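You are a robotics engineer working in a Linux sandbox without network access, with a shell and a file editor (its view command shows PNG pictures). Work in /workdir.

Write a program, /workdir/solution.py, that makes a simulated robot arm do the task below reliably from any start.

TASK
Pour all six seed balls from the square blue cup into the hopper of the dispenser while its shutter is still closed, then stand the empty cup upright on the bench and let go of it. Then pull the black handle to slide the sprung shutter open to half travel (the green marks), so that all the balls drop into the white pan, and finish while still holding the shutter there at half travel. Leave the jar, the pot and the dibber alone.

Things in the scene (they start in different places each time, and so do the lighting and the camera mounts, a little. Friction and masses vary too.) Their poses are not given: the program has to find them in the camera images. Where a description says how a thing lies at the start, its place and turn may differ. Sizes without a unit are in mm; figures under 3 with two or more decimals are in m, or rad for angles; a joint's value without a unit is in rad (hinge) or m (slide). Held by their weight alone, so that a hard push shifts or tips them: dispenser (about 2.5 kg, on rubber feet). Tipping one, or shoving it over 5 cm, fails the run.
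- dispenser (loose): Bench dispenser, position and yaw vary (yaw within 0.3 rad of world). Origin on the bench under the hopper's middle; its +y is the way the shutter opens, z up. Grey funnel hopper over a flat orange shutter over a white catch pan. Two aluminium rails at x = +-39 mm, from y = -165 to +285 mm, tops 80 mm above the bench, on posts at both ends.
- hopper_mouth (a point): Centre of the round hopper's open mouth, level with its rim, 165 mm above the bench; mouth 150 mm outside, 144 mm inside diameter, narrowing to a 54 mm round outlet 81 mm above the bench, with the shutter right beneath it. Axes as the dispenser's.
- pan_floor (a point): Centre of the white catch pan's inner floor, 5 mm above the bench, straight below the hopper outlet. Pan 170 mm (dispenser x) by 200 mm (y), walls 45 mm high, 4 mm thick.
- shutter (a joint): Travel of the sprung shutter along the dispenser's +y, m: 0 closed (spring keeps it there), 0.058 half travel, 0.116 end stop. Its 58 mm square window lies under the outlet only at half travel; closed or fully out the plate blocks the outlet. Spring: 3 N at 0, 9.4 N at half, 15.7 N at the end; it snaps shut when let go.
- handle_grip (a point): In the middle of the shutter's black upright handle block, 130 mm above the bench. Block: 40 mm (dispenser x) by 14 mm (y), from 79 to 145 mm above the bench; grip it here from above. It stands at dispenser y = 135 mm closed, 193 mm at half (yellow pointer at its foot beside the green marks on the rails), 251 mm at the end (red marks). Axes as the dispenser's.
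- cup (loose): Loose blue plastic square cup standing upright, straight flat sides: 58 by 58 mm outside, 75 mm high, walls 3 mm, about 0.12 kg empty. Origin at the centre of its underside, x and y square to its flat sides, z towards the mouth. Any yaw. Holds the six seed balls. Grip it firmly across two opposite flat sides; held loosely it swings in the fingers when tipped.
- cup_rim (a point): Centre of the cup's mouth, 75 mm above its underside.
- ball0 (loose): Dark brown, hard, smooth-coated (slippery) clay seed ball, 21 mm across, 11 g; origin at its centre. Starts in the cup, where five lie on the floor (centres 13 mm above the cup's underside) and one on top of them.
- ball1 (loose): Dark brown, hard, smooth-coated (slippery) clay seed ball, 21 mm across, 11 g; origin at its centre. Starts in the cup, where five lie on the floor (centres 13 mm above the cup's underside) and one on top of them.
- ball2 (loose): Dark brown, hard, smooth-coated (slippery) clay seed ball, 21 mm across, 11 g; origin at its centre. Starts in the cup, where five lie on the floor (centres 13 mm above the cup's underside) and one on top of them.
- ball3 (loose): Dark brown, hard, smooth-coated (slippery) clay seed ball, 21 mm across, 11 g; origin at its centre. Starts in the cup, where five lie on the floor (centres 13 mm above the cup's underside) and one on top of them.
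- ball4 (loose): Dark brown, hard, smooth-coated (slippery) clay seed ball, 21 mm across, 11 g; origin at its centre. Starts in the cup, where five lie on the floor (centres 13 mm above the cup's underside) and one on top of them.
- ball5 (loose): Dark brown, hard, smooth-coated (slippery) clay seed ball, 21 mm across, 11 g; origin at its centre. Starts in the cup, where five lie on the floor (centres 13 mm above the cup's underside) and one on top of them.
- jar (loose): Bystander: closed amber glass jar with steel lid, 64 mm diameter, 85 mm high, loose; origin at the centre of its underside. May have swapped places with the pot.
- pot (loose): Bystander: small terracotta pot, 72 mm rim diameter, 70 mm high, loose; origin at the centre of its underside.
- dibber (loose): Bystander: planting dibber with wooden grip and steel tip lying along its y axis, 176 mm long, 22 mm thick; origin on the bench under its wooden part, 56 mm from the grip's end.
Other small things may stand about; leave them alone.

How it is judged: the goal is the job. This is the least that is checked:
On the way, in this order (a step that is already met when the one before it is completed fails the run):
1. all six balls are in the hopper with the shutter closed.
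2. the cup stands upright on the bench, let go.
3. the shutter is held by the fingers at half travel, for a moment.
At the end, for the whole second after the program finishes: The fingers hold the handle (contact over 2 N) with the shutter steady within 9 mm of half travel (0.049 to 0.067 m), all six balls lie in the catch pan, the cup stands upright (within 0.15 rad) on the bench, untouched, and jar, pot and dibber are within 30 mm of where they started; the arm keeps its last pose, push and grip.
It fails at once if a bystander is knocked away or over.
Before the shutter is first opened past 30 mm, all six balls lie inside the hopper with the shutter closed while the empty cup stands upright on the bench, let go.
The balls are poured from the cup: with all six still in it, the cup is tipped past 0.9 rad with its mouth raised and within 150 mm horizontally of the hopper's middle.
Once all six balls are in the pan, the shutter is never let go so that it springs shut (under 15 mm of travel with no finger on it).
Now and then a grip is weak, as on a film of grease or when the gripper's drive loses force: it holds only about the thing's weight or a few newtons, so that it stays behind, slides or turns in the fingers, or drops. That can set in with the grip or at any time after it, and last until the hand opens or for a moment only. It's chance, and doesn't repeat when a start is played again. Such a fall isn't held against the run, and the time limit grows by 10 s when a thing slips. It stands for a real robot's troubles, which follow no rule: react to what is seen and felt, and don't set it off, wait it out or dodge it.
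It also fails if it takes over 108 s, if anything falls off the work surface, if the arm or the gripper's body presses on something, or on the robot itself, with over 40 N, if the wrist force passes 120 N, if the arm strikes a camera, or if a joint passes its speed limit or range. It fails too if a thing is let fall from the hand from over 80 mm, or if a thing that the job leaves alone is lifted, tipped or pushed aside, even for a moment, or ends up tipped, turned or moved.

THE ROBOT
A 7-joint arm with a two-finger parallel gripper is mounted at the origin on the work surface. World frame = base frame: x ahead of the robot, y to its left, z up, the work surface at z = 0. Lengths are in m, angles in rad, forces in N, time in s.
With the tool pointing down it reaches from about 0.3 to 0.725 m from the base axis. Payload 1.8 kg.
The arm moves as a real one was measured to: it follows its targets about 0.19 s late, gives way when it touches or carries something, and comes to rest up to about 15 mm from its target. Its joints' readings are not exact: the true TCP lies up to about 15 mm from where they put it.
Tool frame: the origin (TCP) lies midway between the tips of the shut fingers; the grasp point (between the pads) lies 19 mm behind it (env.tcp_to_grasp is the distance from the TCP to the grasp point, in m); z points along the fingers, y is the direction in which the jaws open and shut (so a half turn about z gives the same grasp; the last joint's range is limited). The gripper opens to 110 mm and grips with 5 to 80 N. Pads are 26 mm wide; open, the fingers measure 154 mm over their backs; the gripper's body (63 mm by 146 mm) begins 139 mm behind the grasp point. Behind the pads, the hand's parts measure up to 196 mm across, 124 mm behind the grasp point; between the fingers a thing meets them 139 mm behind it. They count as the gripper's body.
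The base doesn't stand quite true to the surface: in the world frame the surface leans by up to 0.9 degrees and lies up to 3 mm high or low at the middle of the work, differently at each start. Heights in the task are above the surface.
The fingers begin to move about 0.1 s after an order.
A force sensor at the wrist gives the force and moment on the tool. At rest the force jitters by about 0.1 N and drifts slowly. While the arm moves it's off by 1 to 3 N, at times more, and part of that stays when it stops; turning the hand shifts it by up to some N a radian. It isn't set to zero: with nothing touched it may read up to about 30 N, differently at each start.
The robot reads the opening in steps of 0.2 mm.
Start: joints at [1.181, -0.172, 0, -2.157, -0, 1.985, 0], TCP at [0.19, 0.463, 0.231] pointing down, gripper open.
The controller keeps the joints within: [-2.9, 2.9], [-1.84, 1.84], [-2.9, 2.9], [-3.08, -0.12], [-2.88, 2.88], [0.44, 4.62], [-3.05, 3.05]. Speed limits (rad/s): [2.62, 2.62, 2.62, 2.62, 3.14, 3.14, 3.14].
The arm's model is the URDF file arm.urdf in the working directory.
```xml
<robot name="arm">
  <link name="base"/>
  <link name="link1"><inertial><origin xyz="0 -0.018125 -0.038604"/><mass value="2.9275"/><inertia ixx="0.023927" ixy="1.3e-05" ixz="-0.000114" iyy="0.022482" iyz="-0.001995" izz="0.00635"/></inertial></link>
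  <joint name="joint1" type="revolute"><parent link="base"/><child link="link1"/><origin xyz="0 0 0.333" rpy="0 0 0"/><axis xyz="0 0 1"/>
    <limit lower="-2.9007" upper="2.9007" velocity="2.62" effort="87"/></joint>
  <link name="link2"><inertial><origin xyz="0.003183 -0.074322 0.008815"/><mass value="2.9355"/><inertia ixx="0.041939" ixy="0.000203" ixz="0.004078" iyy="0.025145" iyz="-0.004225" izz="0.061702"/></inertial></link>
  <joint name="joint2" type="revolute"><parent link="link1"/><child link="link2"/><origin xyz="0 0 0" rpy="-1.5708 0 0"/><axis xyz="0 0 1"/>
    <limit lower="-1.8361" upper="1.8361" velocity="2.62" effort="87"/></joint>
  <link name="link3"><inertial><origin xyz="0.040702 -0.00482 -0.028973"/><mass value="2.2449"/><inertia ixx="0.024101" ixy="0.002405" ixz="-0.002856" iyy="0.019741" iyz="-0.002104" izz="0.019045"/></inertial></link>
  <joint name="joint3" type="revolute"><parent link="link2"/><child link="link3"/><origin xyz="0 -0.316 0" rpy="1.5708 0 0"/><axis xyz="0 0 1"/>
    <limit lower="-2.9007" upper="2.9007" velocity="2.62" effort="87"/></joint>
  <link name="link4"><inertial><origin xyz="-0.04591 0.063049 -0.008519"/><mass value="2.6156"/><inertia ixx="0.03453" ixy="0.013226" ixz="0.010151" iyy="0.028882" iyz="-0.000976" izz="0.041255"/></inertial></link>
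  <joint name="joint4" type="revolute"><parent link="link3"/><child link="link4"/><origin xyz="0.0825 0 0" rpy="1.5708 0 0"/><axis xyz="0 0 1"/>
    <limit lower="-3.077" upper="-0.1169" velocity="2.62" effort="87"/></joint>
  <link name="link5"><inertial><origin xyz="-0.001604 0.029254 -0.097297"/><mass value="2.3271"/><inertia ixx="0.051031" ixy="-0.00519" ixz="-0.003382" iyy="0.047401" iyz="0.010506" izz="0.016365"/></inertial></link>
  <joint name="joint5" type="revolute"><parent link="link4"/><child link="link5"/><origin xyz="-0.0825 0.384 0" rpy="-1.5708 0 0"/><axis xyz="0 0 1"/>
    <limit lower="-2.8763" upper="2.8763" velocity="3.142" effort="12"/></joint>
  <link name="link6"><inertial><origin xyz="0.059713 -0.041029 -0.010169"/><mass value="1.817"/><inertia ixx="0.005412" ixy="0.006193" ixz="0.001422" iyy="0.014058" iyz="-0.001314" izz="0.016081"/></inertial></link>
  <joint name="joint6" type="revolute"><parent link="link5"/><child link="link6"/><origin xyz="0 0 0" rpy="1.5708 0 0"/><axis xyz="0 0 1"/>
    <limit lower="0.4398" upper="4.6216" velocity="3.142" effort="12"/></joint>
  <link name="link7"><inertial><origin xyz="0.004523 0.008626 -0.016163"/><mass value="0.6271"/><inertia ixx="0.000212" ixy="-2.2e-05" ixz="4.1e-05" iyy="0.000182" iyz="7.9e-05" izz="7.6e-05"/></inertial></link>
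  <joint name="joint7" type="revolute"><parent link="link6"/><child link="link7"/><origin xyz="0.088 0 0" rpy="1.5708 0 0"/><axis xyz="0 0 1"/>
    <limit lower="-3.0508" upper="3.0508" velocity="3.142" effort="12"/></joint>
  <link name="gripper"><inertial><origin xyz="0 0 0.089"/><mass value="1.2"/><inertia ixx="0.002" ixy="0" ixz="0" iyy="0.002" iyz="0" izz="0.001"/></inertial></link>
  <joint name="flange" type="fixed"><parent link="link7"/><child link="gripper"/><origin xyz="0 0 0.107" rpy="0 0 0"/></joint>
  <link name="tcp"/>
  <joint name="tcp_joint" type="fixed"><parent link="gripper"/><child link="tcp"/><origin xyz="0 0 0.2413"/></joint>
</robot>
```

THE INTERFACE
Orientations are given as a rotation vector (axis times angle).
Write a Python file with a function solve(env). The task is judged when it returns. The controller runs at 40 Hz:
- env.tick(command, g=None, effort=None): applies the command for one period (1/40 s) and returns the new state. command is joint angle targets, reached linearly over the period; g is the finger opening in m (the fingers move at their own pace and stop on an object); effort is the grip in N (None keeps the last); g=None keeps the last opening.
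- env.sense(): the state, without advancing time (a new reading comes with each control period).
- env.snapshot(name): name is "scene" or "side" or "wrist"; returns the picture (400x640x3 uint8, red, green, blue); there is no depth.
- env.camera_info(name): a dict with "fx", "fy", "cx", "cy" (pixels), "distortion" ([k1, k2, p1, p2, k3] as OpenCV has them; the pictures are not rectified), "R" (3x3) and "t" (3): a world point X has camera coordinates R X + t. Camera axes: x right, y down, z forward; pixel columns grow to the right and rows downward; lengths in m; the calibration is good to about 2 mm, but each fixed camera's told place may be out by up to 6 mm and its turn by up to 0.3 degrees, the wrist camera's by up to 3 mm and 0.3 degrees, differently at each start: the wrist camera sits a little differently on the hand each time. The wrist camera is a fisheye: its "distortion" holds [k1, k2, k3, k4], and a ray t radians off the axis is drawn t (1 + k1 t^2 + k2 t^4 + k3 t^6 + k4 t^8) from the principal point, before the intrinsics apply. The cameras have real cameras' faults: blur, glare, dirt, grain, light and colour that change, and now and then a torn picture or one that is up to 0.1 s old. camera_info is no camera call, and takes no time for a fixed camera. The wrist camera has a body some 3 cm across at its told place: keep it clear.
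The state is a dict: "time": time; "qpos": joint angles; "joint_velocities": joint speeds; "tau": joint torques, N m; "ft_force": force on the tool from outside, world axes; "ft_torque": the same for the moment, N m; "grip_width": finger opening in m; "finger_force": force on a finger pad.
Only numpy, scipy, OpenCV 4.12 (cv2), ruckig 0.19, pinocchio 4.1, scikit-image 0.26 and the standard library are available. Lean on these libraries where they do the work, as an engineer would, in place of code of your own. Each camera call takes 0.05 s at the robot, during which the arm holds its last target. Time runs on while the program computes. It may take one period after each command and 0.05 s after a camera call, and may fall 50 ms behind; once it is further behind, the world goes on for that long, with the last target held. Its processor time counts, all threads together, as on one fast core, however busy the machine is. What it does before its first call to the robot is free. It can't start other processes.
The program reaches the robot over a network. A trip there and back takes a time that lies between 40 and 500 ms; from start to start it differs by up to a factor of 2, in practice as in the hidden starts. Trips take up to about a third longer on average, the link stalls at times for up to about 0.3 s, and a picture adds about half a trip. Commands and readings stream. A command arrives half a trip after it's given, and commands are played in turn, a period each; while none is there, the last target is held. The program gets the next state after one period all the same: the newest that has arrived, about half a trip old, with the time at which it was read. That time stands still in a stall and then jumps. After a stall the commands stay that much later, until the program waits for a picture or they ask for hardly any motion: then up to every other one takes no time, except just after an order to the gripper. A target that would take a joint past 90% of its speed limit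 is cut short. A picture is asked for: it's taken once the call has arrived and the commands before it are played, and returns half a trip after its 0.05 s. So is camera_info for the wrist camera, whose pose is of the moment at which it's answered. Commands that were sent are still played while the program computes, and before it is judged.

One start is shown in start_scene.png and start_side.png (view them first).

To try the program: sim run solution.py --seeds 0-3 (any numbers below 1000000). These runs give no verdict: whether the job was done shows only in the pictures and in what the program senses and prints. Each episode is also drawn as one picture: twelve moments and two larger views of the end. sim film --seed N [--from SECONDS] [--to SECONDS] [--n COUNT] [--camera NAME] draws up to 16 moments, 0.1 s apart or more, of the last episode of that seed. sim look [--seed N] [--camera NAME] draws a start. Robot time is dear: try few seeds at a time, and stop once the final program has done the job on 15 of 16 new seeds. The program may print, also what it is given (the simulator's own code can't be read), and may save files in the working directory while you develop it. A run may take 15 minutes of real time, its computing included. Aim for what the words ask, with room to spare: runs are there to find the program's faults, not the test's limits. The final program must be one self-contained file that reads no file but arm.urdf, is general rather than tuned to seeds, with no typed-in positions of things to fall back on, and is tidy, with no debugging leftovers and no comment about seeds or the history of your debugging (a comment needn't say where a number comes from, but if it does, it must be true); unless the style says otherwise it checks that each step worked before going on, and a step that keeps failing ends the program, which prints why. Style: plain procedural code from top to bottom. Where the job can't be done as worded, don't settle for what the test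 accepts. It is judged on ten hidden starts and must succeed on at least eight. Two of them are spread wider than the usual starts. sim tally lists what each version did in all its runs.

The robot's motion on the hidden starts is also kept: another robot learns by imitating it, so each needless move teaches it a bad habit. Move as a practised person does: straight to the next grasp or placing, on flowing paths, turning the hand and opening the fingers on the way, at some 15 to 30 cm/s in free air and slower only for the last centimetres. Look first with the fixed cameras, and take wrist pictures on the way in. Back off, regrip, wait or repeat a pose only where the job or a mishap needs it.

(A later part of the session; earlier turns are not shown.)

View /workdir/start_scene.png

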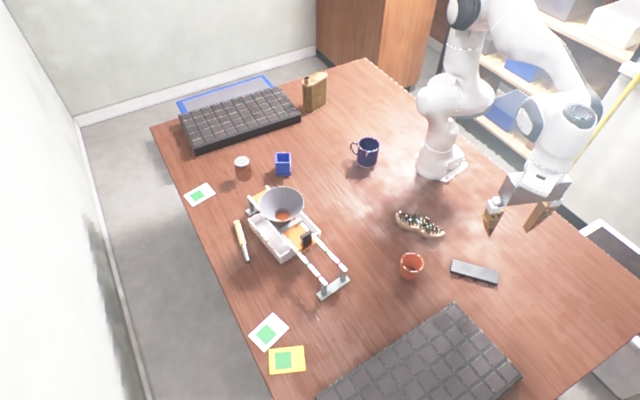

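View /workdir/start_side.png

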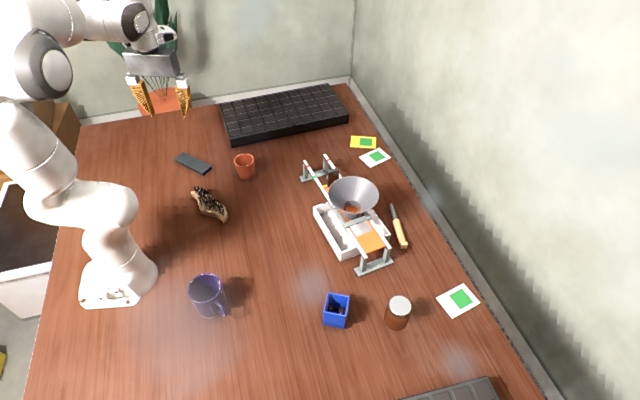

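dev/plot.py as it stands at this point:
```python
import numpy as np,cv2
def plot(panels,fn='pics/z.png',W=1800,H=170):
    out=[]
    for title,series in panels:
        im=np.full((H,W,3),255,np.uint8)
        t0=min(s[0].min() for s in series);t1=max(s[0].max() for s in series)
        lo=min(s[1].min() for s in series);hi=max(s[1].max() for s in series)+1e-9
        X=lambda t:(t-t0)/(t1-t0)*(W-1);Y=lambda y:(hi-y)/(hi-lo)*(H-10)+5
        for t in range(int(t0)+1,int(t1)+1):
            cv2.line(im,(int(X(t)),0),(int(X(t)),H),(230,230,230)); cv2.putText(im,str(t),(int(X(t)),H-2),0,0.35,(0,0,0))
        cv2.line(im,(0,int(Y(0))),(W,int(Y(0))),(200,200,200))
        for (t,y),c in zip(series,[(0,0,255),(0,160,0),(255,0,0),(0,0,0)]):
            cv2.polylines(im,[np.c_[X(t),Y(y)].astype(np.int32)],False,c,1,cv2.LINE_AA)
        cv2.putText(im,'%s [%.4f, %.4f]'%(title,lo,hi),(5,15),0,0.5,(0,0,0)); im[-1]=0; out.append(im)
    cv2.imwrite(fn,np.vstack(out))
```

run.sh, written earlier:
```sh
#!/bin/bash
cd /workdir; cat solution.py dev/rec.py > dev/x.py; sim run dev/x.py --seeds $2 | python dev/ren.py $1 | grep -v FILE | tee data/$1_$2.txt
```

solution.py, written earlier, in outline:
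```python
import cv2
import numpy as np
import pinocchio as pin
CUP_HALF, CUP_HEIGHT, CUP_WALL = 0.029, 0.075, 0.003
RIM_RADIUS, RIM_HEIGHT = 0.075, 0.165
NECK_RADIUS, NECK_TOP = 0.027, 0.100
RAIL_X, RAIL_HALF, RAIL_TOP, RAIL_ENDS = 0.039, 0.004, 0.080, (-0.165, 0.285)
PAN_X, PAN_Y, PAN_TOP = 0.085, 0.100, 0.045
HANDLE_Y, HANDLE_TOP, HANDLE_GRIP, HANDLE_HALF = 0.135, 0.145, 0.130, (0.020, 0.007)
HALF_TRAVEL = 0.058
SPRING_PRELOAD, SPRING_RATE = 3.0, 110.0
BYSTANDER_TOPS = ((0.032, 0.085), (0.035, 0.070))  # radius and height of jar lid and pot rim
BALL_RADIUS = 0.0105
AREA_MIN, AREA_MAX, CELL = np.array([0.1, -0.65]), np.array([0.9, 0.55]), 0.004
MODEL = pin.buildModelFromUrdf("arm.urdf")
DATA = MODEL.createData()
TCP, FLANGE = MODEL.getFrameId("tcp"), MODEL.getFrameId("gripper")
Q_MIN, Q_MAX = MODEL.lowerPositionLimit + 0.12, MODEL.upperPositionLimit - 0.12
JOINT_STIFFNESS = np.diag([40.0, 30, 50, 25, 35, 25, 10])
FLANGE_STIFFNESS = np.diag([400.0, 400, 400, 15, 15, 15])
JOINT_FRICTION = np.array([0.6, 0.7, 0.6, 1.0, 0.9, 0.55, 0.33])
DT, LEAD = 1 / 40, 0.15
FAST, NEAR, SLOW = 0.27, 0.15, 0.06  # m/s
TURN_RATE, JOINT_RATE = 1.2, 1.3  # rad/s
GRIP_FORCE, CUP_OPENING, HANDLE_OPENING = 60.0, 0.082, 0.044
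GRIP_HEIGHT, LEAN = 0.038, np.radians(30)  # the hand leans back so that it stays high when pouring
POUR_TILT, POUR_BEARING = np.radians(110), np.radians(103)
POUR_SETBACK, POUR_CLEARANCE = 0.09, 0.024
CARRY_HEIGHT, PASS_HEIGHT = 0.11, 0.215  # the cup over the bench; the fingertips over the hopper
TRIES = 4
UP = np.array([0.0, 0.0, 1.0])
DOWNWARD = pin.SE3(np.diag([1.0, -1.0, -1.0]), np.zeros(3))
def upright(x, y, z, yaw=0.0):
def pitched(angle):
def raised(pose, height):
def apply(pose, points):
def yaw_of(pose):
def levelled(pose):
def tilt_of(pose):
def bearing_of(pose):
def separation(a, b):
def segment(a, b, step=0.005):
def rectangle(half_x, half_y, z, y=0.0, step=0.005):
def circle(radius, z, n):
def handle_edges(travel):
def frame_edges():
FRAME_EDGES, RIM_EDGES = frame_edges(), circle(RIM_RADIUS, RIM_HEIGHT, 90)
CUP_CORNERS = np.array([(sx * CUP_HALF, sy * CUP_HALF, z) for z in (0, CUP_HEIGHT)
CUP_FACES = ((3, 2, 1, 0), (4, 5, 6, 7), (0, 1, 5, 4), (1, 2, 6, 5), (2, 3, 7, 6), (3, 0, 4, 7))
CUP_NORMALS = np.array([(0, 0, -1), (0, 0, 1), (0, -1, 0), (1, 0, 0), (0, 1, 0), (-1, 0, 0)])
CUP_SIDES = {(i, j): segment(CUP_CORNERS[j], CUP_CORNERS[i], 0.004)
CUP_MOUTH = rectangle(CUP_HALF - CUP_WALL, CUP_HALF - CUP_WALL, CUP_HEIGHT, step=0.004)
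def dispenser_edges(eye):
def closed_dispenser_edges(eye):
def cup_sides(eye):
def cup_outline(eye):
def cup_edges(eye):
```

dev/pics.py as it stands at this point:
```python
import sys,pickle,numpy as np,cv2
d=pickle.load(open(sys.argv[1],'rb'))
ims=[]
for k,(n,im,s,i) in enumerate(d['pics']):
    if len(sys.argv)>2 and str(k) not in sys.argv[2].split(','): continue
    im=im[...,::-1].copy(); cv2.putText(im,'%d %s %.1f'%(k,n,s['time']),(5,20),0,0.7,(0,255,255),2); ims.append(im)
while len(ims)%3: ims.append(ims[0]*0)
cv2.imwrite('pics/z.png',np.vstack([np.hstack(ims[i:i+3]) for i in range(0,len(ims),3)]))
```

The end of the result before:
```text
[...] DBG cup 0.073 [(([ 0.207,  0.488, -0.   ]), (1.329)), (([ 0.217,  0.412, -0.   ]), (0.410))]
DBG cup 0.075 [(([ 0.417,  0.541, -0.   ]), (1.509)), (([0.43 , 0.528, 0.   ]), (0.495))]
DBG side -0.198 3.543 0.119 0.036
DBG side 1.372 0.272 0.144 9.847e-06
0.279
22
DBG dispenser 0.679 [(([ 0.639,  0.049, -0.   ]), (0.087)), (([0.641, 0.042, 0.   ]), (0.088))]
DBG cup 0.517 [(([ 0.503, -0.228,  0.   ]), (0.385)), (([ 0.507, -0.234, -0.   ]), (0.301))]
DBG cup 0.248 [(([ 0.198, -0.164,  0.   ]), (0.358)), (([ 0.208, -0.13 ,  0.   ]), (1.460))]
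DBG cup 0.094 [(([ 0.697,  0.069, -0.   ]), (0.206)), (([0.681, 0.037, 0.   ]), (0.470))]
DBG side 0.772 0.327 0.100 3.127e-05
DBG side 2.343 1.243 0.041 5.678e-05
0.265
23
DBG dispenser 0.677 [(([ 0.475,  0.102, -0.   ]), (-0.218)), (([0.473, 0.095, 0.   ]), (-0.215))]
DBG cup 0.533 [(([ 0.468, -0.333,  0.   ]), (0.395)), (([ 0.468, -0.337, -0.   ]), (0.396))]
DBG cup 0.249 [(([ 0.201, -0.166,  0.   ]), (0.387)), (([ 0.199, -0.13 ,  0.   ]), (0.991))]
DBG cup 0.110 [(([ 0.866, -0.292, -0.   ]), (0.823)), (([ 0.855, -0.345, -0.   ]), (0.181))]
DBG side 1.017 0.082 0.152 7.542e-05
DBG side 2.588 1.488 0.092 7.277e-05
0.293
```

```bash
cd /workdir; dev/run.sh a 0-3 | grep -v -E "DBG (cup [0-9]|dispenser|side)" | sed -E 's/([0-9]\.[0-9]{4})[0-9]+/\1/g'
```

```text
seed 0: ran (24.66 s, 0.29 s of it while the program computed)
  peaks (forces smoothed over 0.04 s; joint_speed as a share of its limit): {'wrist_N': 15.5, 'joint_speed': 0.43}
  printed:
    DBG standing [ 0.0018 -0.0091  0.0035] [-0.0076  0.0023  0.0294]
    DBG cup there 0.2728 0.8878
    DBG grip [-0.0004  0.0001  0.0055] [ 0.0005 -0.0028  0.0015]
    DBG cup there 0.1807 0.6394
    DBG held [0.0045 0.0016 0.0039] [-0.0035 -0.0604  0.0001]
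    DBG cup there 0.1807 0.6394
    DBG disp 0.6644 [ 0.0111 -0.0127  0.0022] [ 0.0035  0.0096 -0.0016]
    DBG cup there 0.2452 0.7517
    DBG held [-0.0004  0.0012 -0.0058] [-0.0053  0.0028 -0.0043]
    DBG cup there 0.2452 0.7517
    DBG down 0.005 5.4852
    DBG standing [-0.0055 -0.0066  0.0088] [0.0004 0.0011 0.0227]
    DBG cup there 0.0935 0.6568
    DBG balls in cup 0.2450 [0.2897 0.3627 0.4837]
    DBG disp 0.5735 [ 0.0178 -0.0041  0.0106] [ 0.0018 -0.0153 -0.0029]
    DBG disp 0.7271 [-0.0022  0.0015  0.0009] [ 0.0026 -0.0034  0.0019]
    DBG travel 0.0572 0.0552 0.6001
    DBG by joints 0.0582 0.0119
    Done: the shutter is held at half travel.
seed 1: ran (26.5 s, 0.33 s of it while the program computed)
  peaks (forces smoothed over 0.04 s; joint_speed as a share of its limit): {'wrist_N': 16.51, 'joint_speed': 0.4}
  printed:
    DBG standing [-0.0044 -0.0051  0.0035] [-0.0012  0.0072  0.0153]
    DBG cup there 0.3668 0.8579
    DBG grip [-0.0005 -0.0001  0.0056] [ 0.0004 -0.0036  0.0016]
    DBG cup there 0.2359 0.8116
    DBG held [ 0.0046  0.0024 -0.0025] [-0.0032 -0.0586  0.0072]
    DBG cup there 0.2359 0.8116
    DBG disp 0.7629 [-0.0035 -0.0183 -0.001 ] [-0.0079  0.0055 -0.0082]
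    DBG cup there 0.2527 0.7722
    DBG held [-0.0023  0.0006  0.0008] [ 0.0113  0.0274 -0.0014]
    DBG cup there 0.2527 0.7722
    DBG down 0.005 5.6705
    DBG standing [-0.0018  0.0004 -0.0008] [-0.0057  0.0207  0.004 ]
    DBG cup there 0.3046 0.8458
    DBG balls in cup 0.4335 [0.449  0.623  0.6941]
    DBG disp 0.7671 [ 0.0078 -0.0081  0.0082] [-0.0116 -0.0113 -0.0025]
    DBG disp 0.8225 [-0.0005  0.0026  0.001 ] [0.0019 0.0044 0.0097]
    DBG travel 0.0569 0.0554 0.3696
    DBG by joints 0.0590 0.0119
    Done: the shutter is held at half travel.
seed 2: ran (26.37 s, 0.24 s of it while the program computed)
  peaks (forces smoothed over 0.04 s; joint_speed as a share of its limit): {'wrist_N': 16.08, 'joint_speed': 0.47}
  printed:
    DBG standing [-0.0168 -0.0102 -0.0038] [-0.0021  0.0048  0.0613]
    DBG cup there 0.2197 0.8362
    DBG grip [0.0004 0.0003 0.0055] [ 0.0038 -0.0035  0.    ]
    DBG cup there 0.2084 0.7580
    DBG held [ 0.0011 -0.0012 -0.0006] [-0.0007  0.0071  0.0016]
    DBG cup there 0.2084 0.7580
    DBG disp 0.6672 [ 0.0117 -0.0211 -0.0037] [ 0.0071 -0.0129 -0.0387]
    DBG cup there 0.3045 0.9052
    DBG held [ 0.0056  0.0005 -0.0017] [ 0.0019 -0.0722 -0.0044]
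    DBG cup there 0.3045 0.9052
    DBG down 0.005 6.3632
    DBG standing [-0.0024  0.0023 -0.0006] [-0.0012  0.0008  0.0036]
    DBG cup there 0.2628 0.9408
    DBG balls in cup 0.1656 [0.1814 0.221  0.3702]
    DBG disp 0.7744 [ 0.0127 -0.0157  0.0094] [-0.0042 -0.0307 -0.0275]
    DBG disp 0.7556 [-0.0025 -0.0022  0.0013] [-0.0078  0.0011  0.0062]
    DBG travel 0.0610 0.0585 0.4858
    DBG by joints 0.0599 0.0119
    Done: the shutter is held at half travel.
seed 3: ran (28.64 s, 0.25 s of it while the program computed)
  peaks (forces smoothed over 0.04 s; joint_speed as a share of its limit): {'wrist_N': 25.18, 'joint_speed': 0.38}
  printed:
    DBG standing [-0.0087 -0.0047 -0.005 ] [-0.0056 -0.0002  0.058 ]
    DBG cup there 0.2542 0.8600
    DBG grip [ 0.0005 -0.      0.0056] [ 0.0023 -0.0031  0.0006]
    DBG cup there 0.3919 0.8141
    DBG held [ 0.0036  0.0004 -0.0006] [ 0.0023 -0.0441 -0.0021]
    DBG cup there 0.3919 0.8141
    DBG disp 0.8181 [-0.0019 -0.0205 -0.0041] [-0.0057 -0.0004 -0.011 ]
    DBG cup there 0.2319 0.7974
    DBG held [ 0.0024 -0.0024  0.0074] [ 0.0008 -0.0723  0.0006]
    DBG cup there 0.2319 0.7974
    DBG down 0.005 11.8022
    DBG standing [-0.0003  0.0035 -0.0019] [-0.001   0.0006  0.0058]
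    DBG cup there 0.3620 0.8993
    DBG balls in cup 0.2986 [0.3496 0.6278 0.7136]
    DBG disp 0.7369 [ 0.011  -0.0137  0.007 ] [-0.0145 -0.0297 -0.0028]
    DBG disp 0.8123 [-0.0002  0.0046  0.0011] [ 0.0009 -0.0006  0.0109]
    DBG travel 0.0563 0.0548 0.5580
    DBG by joints 0.0607 0.0119
    DBG disp 0.8207 [-0.0003  0.0046  0.001 ] [ 0.0011 -0.0007  0.0113]
    DBG travel 0.0564 0.0549 0.5492
    DBG by joints 0.0608 0.0119
    DBG disp 0.7917 [-0.0002  0.0048  0.0011] [ 0.0012 -0.0011  0.0108]
    DBG travel 0.0595 0.0580 0.5623
    DBG by joints 0.0640 0.0119
    Done: the shutter is held at half travel.
seed 0 drawn, picture: /workdir/pics/film_32_0.png
seed 1 drawn, picture: /workdir/pics/film_32_1.png
seed 2 drawn, picture: /workdir/pics/film_32_2.png
seed 3 drawn, picture: /workdir/pics/film_32_3.png
4 run
```

```bash
cd /workdir; cat > dev/tr.py <<'E'
import sys,pickle; sys.path.insert(0,'dev');sys.path.insert(0,'.')
from plot import *
from solution import tool_pose
d=pickle.load(open(sys.argv[1],'rb'))
L=d['log'];T=np.array([l[3]['time'] for l in L]);P=np.array([tool_pose(l[3]['qpos']).translation for l in L]);N=np.array([tool_pose(q).translation for q in d['notes']])
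F=np.array([l[3]['ft_force'] for l in L])-d['first']['ft_force']
import pinocchio as pin, solution as S
sp=np.array([np.linalg.norm(pin.computeFrameJacobian(S.MODEL,S.DATA,l[3]['qpos'],S.TCP)[:3]@l[3]['joint_velocities']) for l in L])
plot([('xyz'[j],[(T,P[:,j]),(T+0.15,N[:,j])]) for j in range(3)]+[('speed',[(T,sp)]),('F',[(T,F[:,j]) for j in range(3)]),('width',[(T,np.array([l[3]['grip_width'] for l in L]))]),('ff',[(T,np.array([l[3]['finger_force'] for l in L]))]),('qd',[(T,np.array([np.abs(l[3]['joint_velocities']).max() for l in L]))])],fn='pics/t.png')
E
python dev/tr.py data/a_3.pkl
cat > dev/wp.py <<'E'
import sys,pickle,numpy as np,cv2
rows=[]
for f in sys.argv[1:]:
    d=pickle.load(open(f,'rb')); w=[p for p in d['pics'] if p[0]=='wrist']
    w=w[:5]+w[-1:]
    r=[cv2.resize(p[1][:340,60:,::-1],None,fx=0.55,fy=0.55,interpolation=cv2.INTER_AREA) for p in w]
    while len(r)<6: r.append(r[0]*0)
    cv2.putText(r[0],f[5:-4],(2,14),0,0.5,(0,255,255),1); rows.append(np.hstack(r))
cv2.imwrite('pics/z.png',np.vstack(rows))
E
python dev/wp.py data/a_?.pkl
```

View /workdir/pics/t.png

View /workdir/pics/z.png

View /workdir/pics/film_32_3.png

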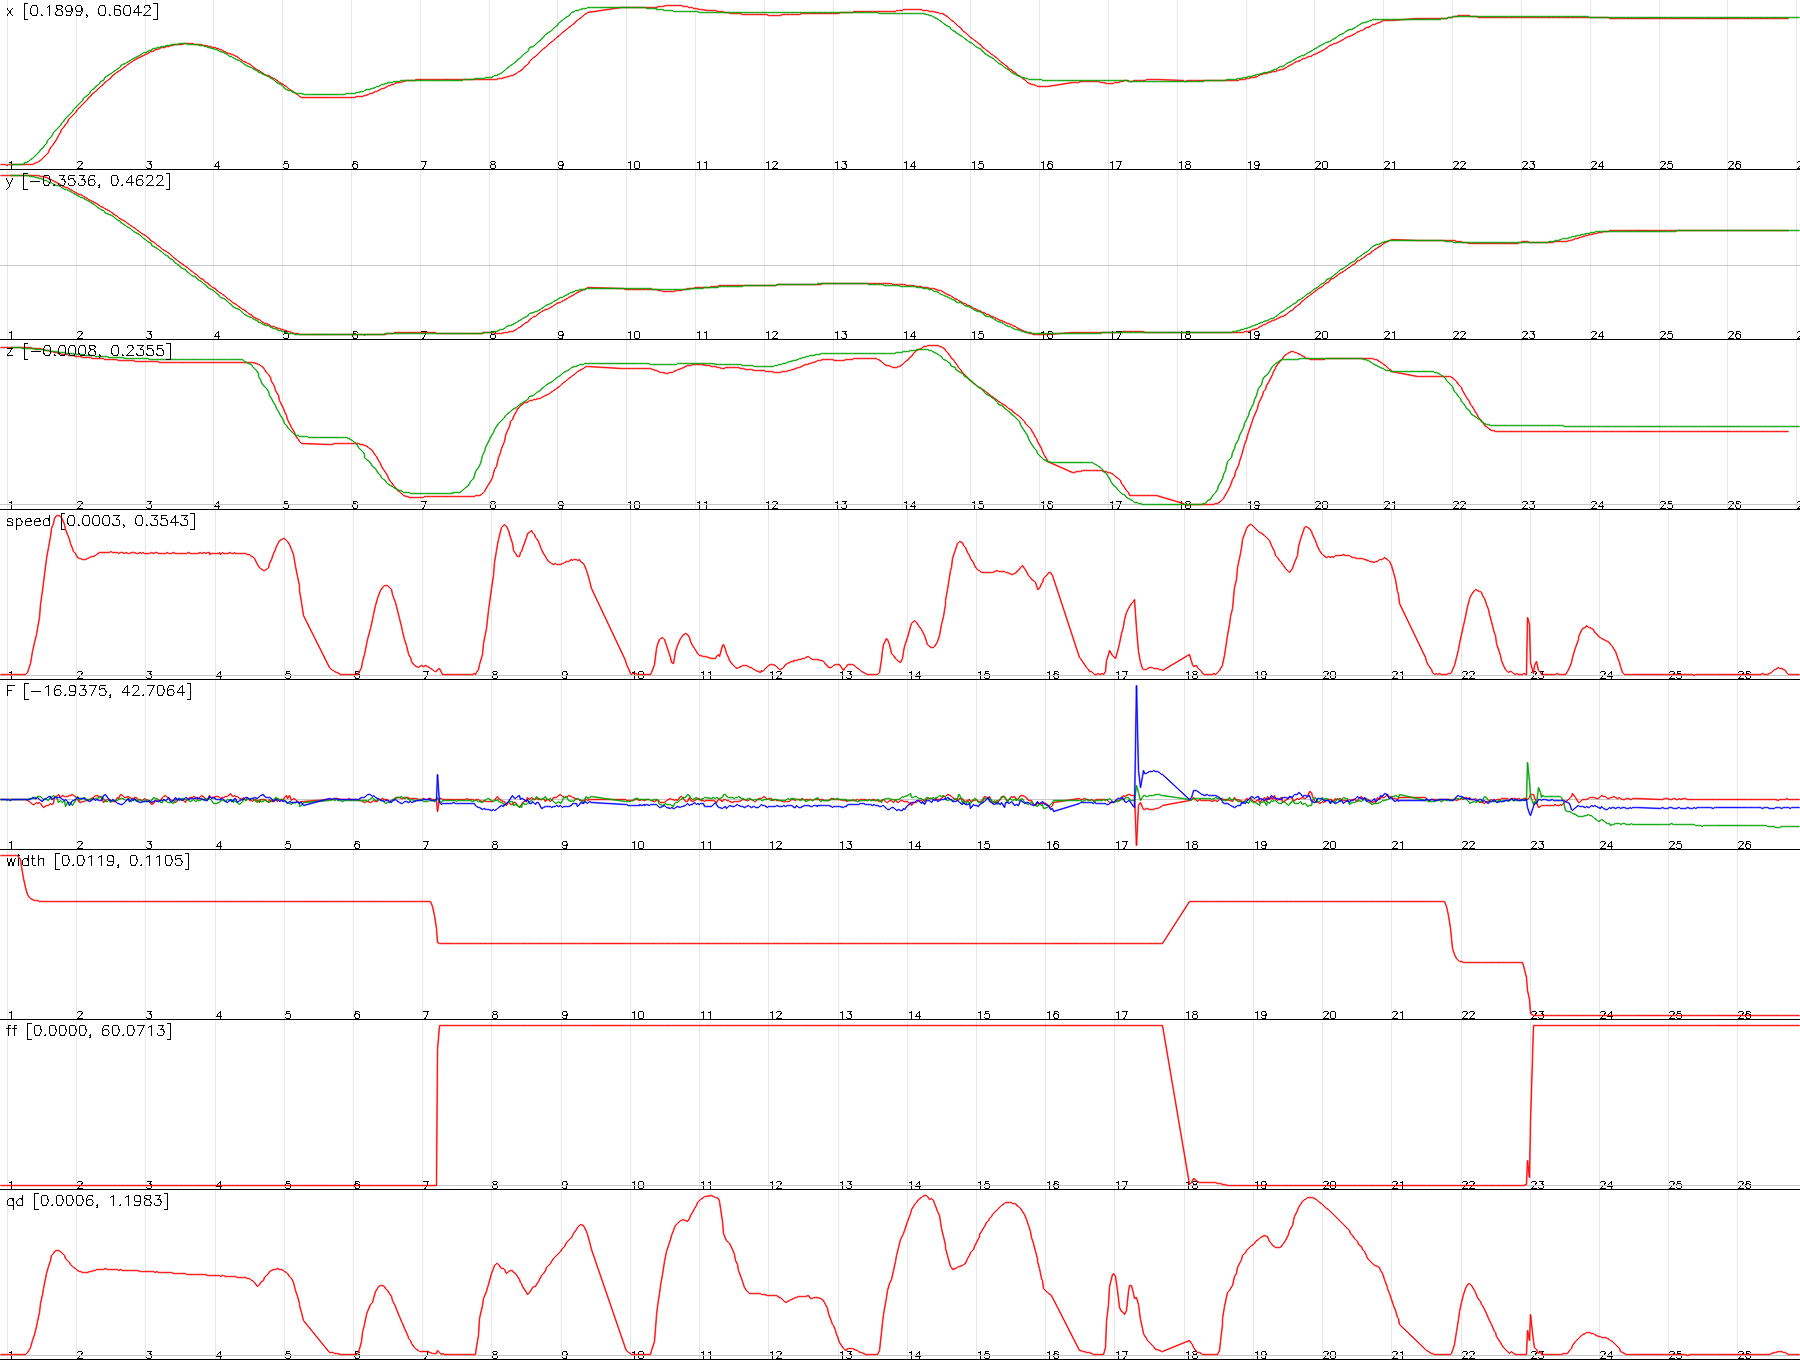

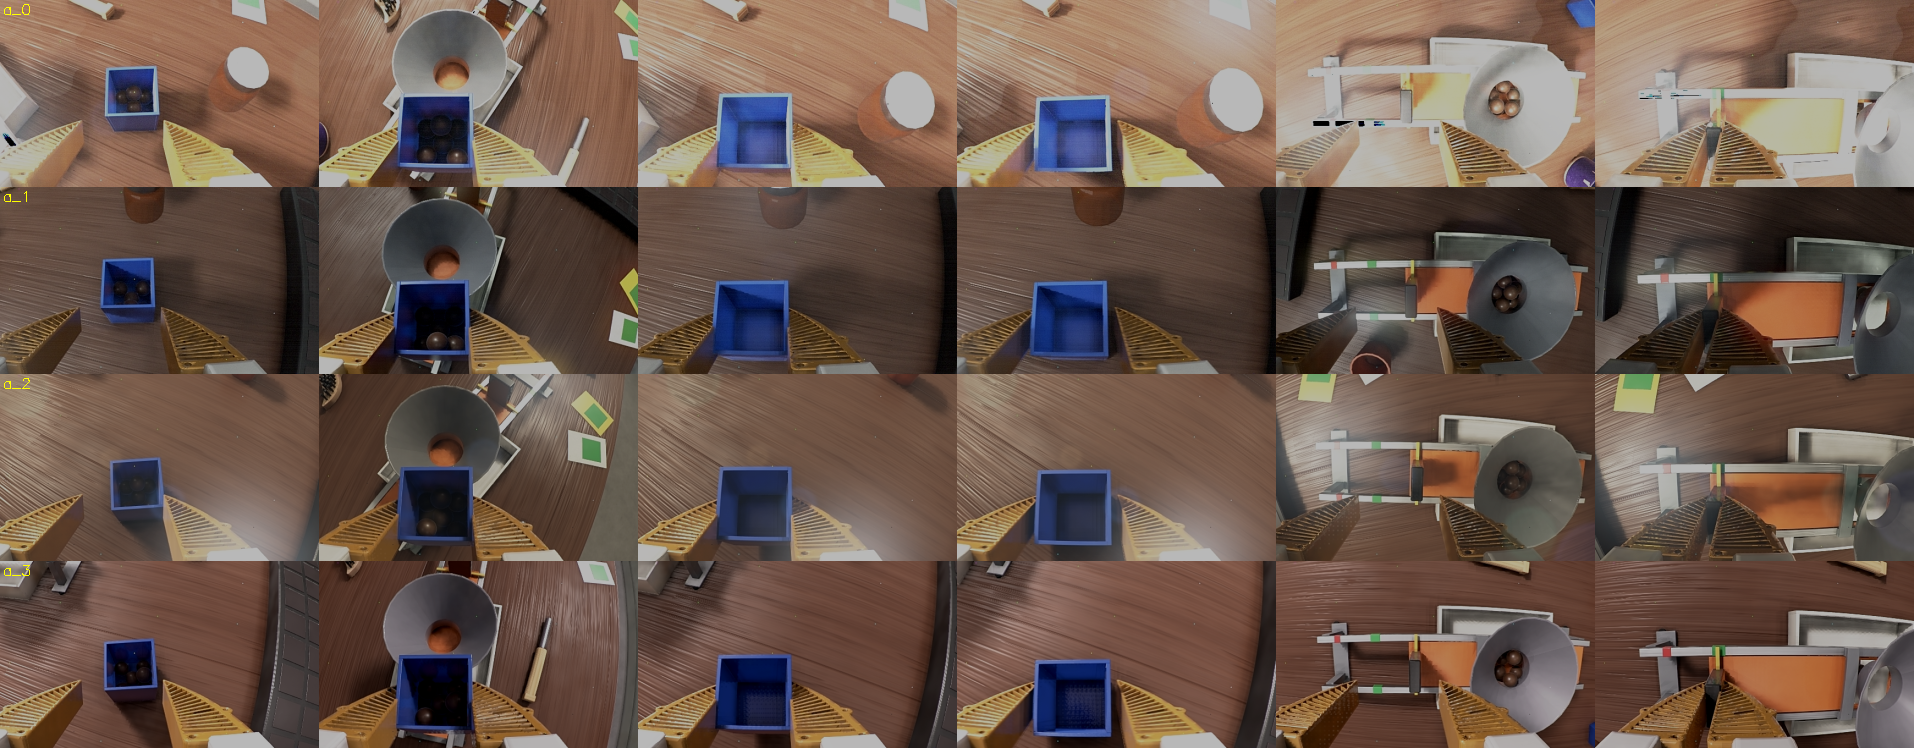

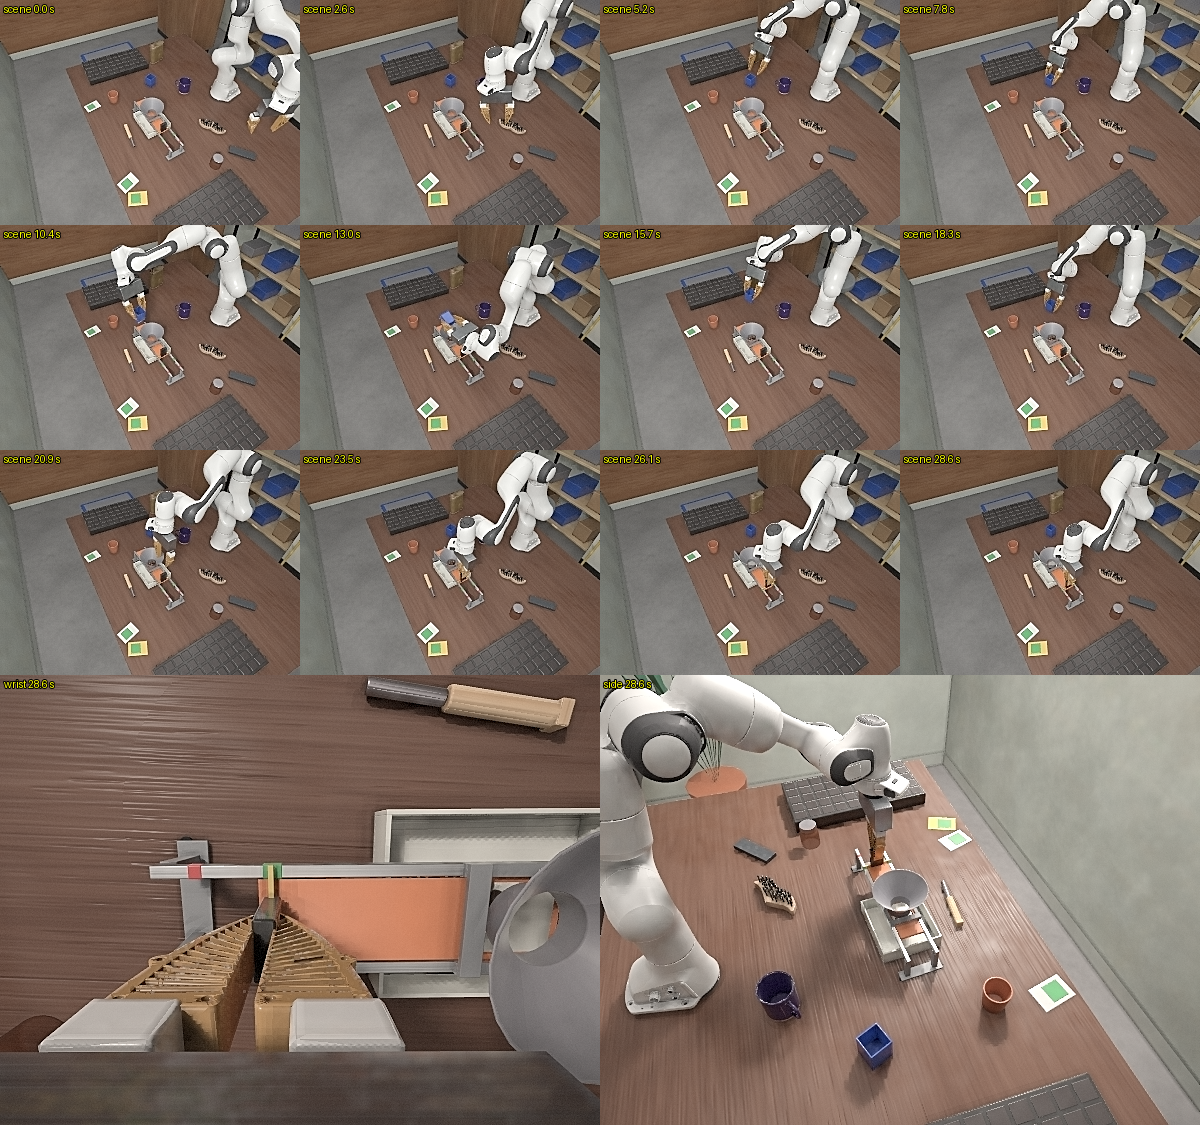

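```bash
cd /workdir; cat > dev/id4.py <<'E'
import sys,pickle; sys.path.insert(0,'dev')
import numpy as np, pinocchio as pin
from scipy.optimize import least_squares
from scipy.signal import savgol_filter
np.set_printoptions(precision=3,suppress=True,linewidth=200)
M=pin.buildModelFromUrdf('arm.urdf');D=M.createData();F=M.getFrameId('gripper');TC=M.getFrameId('tcp')
rows=[];segs=[]
for k,fn in enumerate(sys.argv[1:]):
    d=pickle.load(open(fn,'rb'))
    C=np.array([l[0] for l in d['log']]);T=np.array([l[3]['time'] for l in d['log']]);Q=np.array([l[3]['qpos'] for l in d['log']]);V=np.array([l[3]['joint_velocities'] for l in d['log']])
    FT=np.array([l[3]['ft_force'] for l in d['log']])-d['first']['ft_force'];W=np.array([l[3]['grip_width'] for l in d['log']])
    cuts=[0]+sorted(set(p[3] for p in d['pics'] if p[3]>0))+[len(T)]
    for a,b in zip(cuts[:-1],cuts[1:]):
        if b-a<25: continue
        tn=np.arange(b-a)/40; off=T[a:b]-tn; base=np.median(off[:15])
        bad=np.where(np.abs(off-base)>0.035)[0]; e=bad[0] if len(bad) else b-a
        if e<25: continue
        tt=np.arange(e)/40; Vi=np.column_stack([np.interp(tt,T[a:a+e]-base,V[a:a+e,j]) for j in range(7)]);Qi=np.column_stack([np.interp(tt,T[a:a+e]-base,Q[a:a+e,j]) for j in range(7)])
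        A=savgol_filter(Vi,5,2,deriv=1,delta=1/40,axis=0)
        segs.append(C[a:b])
        for i in range(8,e-3):
            q=Qi[i];J=pin.computeFrameJacobian(M,D,q,F,pin.LOCAL_WORLD_ALIGNED).copy();Jt=pin.computeFrameJacobian(M,D,q,TC,pin.LOCAL_WORLD_ALIGNED).copy()
            g=pin.computeGeneralizedGravity(M,D,q).copy();iner=pin.rnea(M,D,q,Vi[i],A[i])-g
            if W[a+i]<0.03 or np.abs(FT[a+max(i-4,0):a+i+4]).max()>5: continue
            load=Jt[2]*(1.5 if 0.05<W[a+i]<0.06 else 0)
            rows.append((len(segs)-1,k,tt[i],q,Vi[i],A[i],J,iner+load,g,Jt[2]))
print(len(rows),len(segs))
sg=np.array([r[0] for r in rows]);t=np.array([r[2] for r in rows]);kk=np.array([r[1] for r in rows])
q,v,acc,J,I,G,Jz=[np.array([r[i] for r in rows]) for i in range(3,10)]
Jl=np.einsum('nij,nik->njk',J[:,:3],J[:,:3]);Ja=np.einsum('nij,nik->njk',J[:,3:],J[:,3:])
mask=np.abs(v)>0.03
def cmd(dl):
    c=np.zeros_like(q)
    for s in np.unique(sg):
        m=sg==s
        c[m]=np.column_stack([np.interp(t[m]-dl[s],np.arange(len(segs[s]))/40,segs[s][:,j]) for j in range(7)])
    return c
p0=np.array([40,30,50,25,35,25,10,400,15,4,6,5,5,3,2,1,37,2,.6,.7,.6,1,.9,.55,.33,0.1,0.01]);n=len(p0)
def res(x):
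    p=x[:n];e=cmd(x[n:])-q
    K=np.diag(p[:7])+p[7]*Jl+p[8]*Ja; Dm=np.diag(p[9:16])+p[16]*Jl+p[17]*Ja
    r=np.einsum('njk,nk->nj',K,e)-np.einsum('njk,nk->nj',Dm,v)-I-p[18:25]*np.sign(v)-p[25]*acc-p[26]*Jz
    return np.r_[(r/np.array([3,3,3,3,1,1,.5]))[mask],(p[:9]/p0[:9]-1)*np.array([.3,.3,.3,.3,3,3,3,.01,.01]),(x[n:]-0.17)*1]
x0=np.r_[p0,np.full(len(segs),0.17)]
s=least_squares(res,x0,loss='soft_l1',f_scale=0.05,x_scale='jac')
p=s.x;print(np.std(s.fun),np.median(np.abs(s.fun)),'\nK',p[:9],'\nD',p[9:18],'\nf',p[18:n],'\n',p[n:])
E
python dev/id4.py data/a_?.pkl data/x1_?.pkl
```

```text
3155 42
0.07304655733350862 0.03320388221721972 
K [ 27.837  30.819  48.911  20.291  19.906  22.405   6.69  362.722   9.974] 
D [ 4.163  7.302  8.029  5.29   2.203  2.377  0.872 34.631  1.328] 
f [0.58  0.956 0.382 0.7   0.478 0.499 0.271 0.033 1.075] 
 [0.193 0.198 0.201 0.198 0.191 0.226 0.222 0.219 0.216 0.213 0.209 0.201 0.204 0.195 0.205 0.199 0.269 0.258 0.249 0.268 0.262 0.259 0.17  0.17  0.193 0.2   0.17  0.213 0.194 0.191 0.17  0.17  0.209
 0.216 0.17  0.223 0.223 0.213 0.212 0.222 0.17  0.17 ]
```

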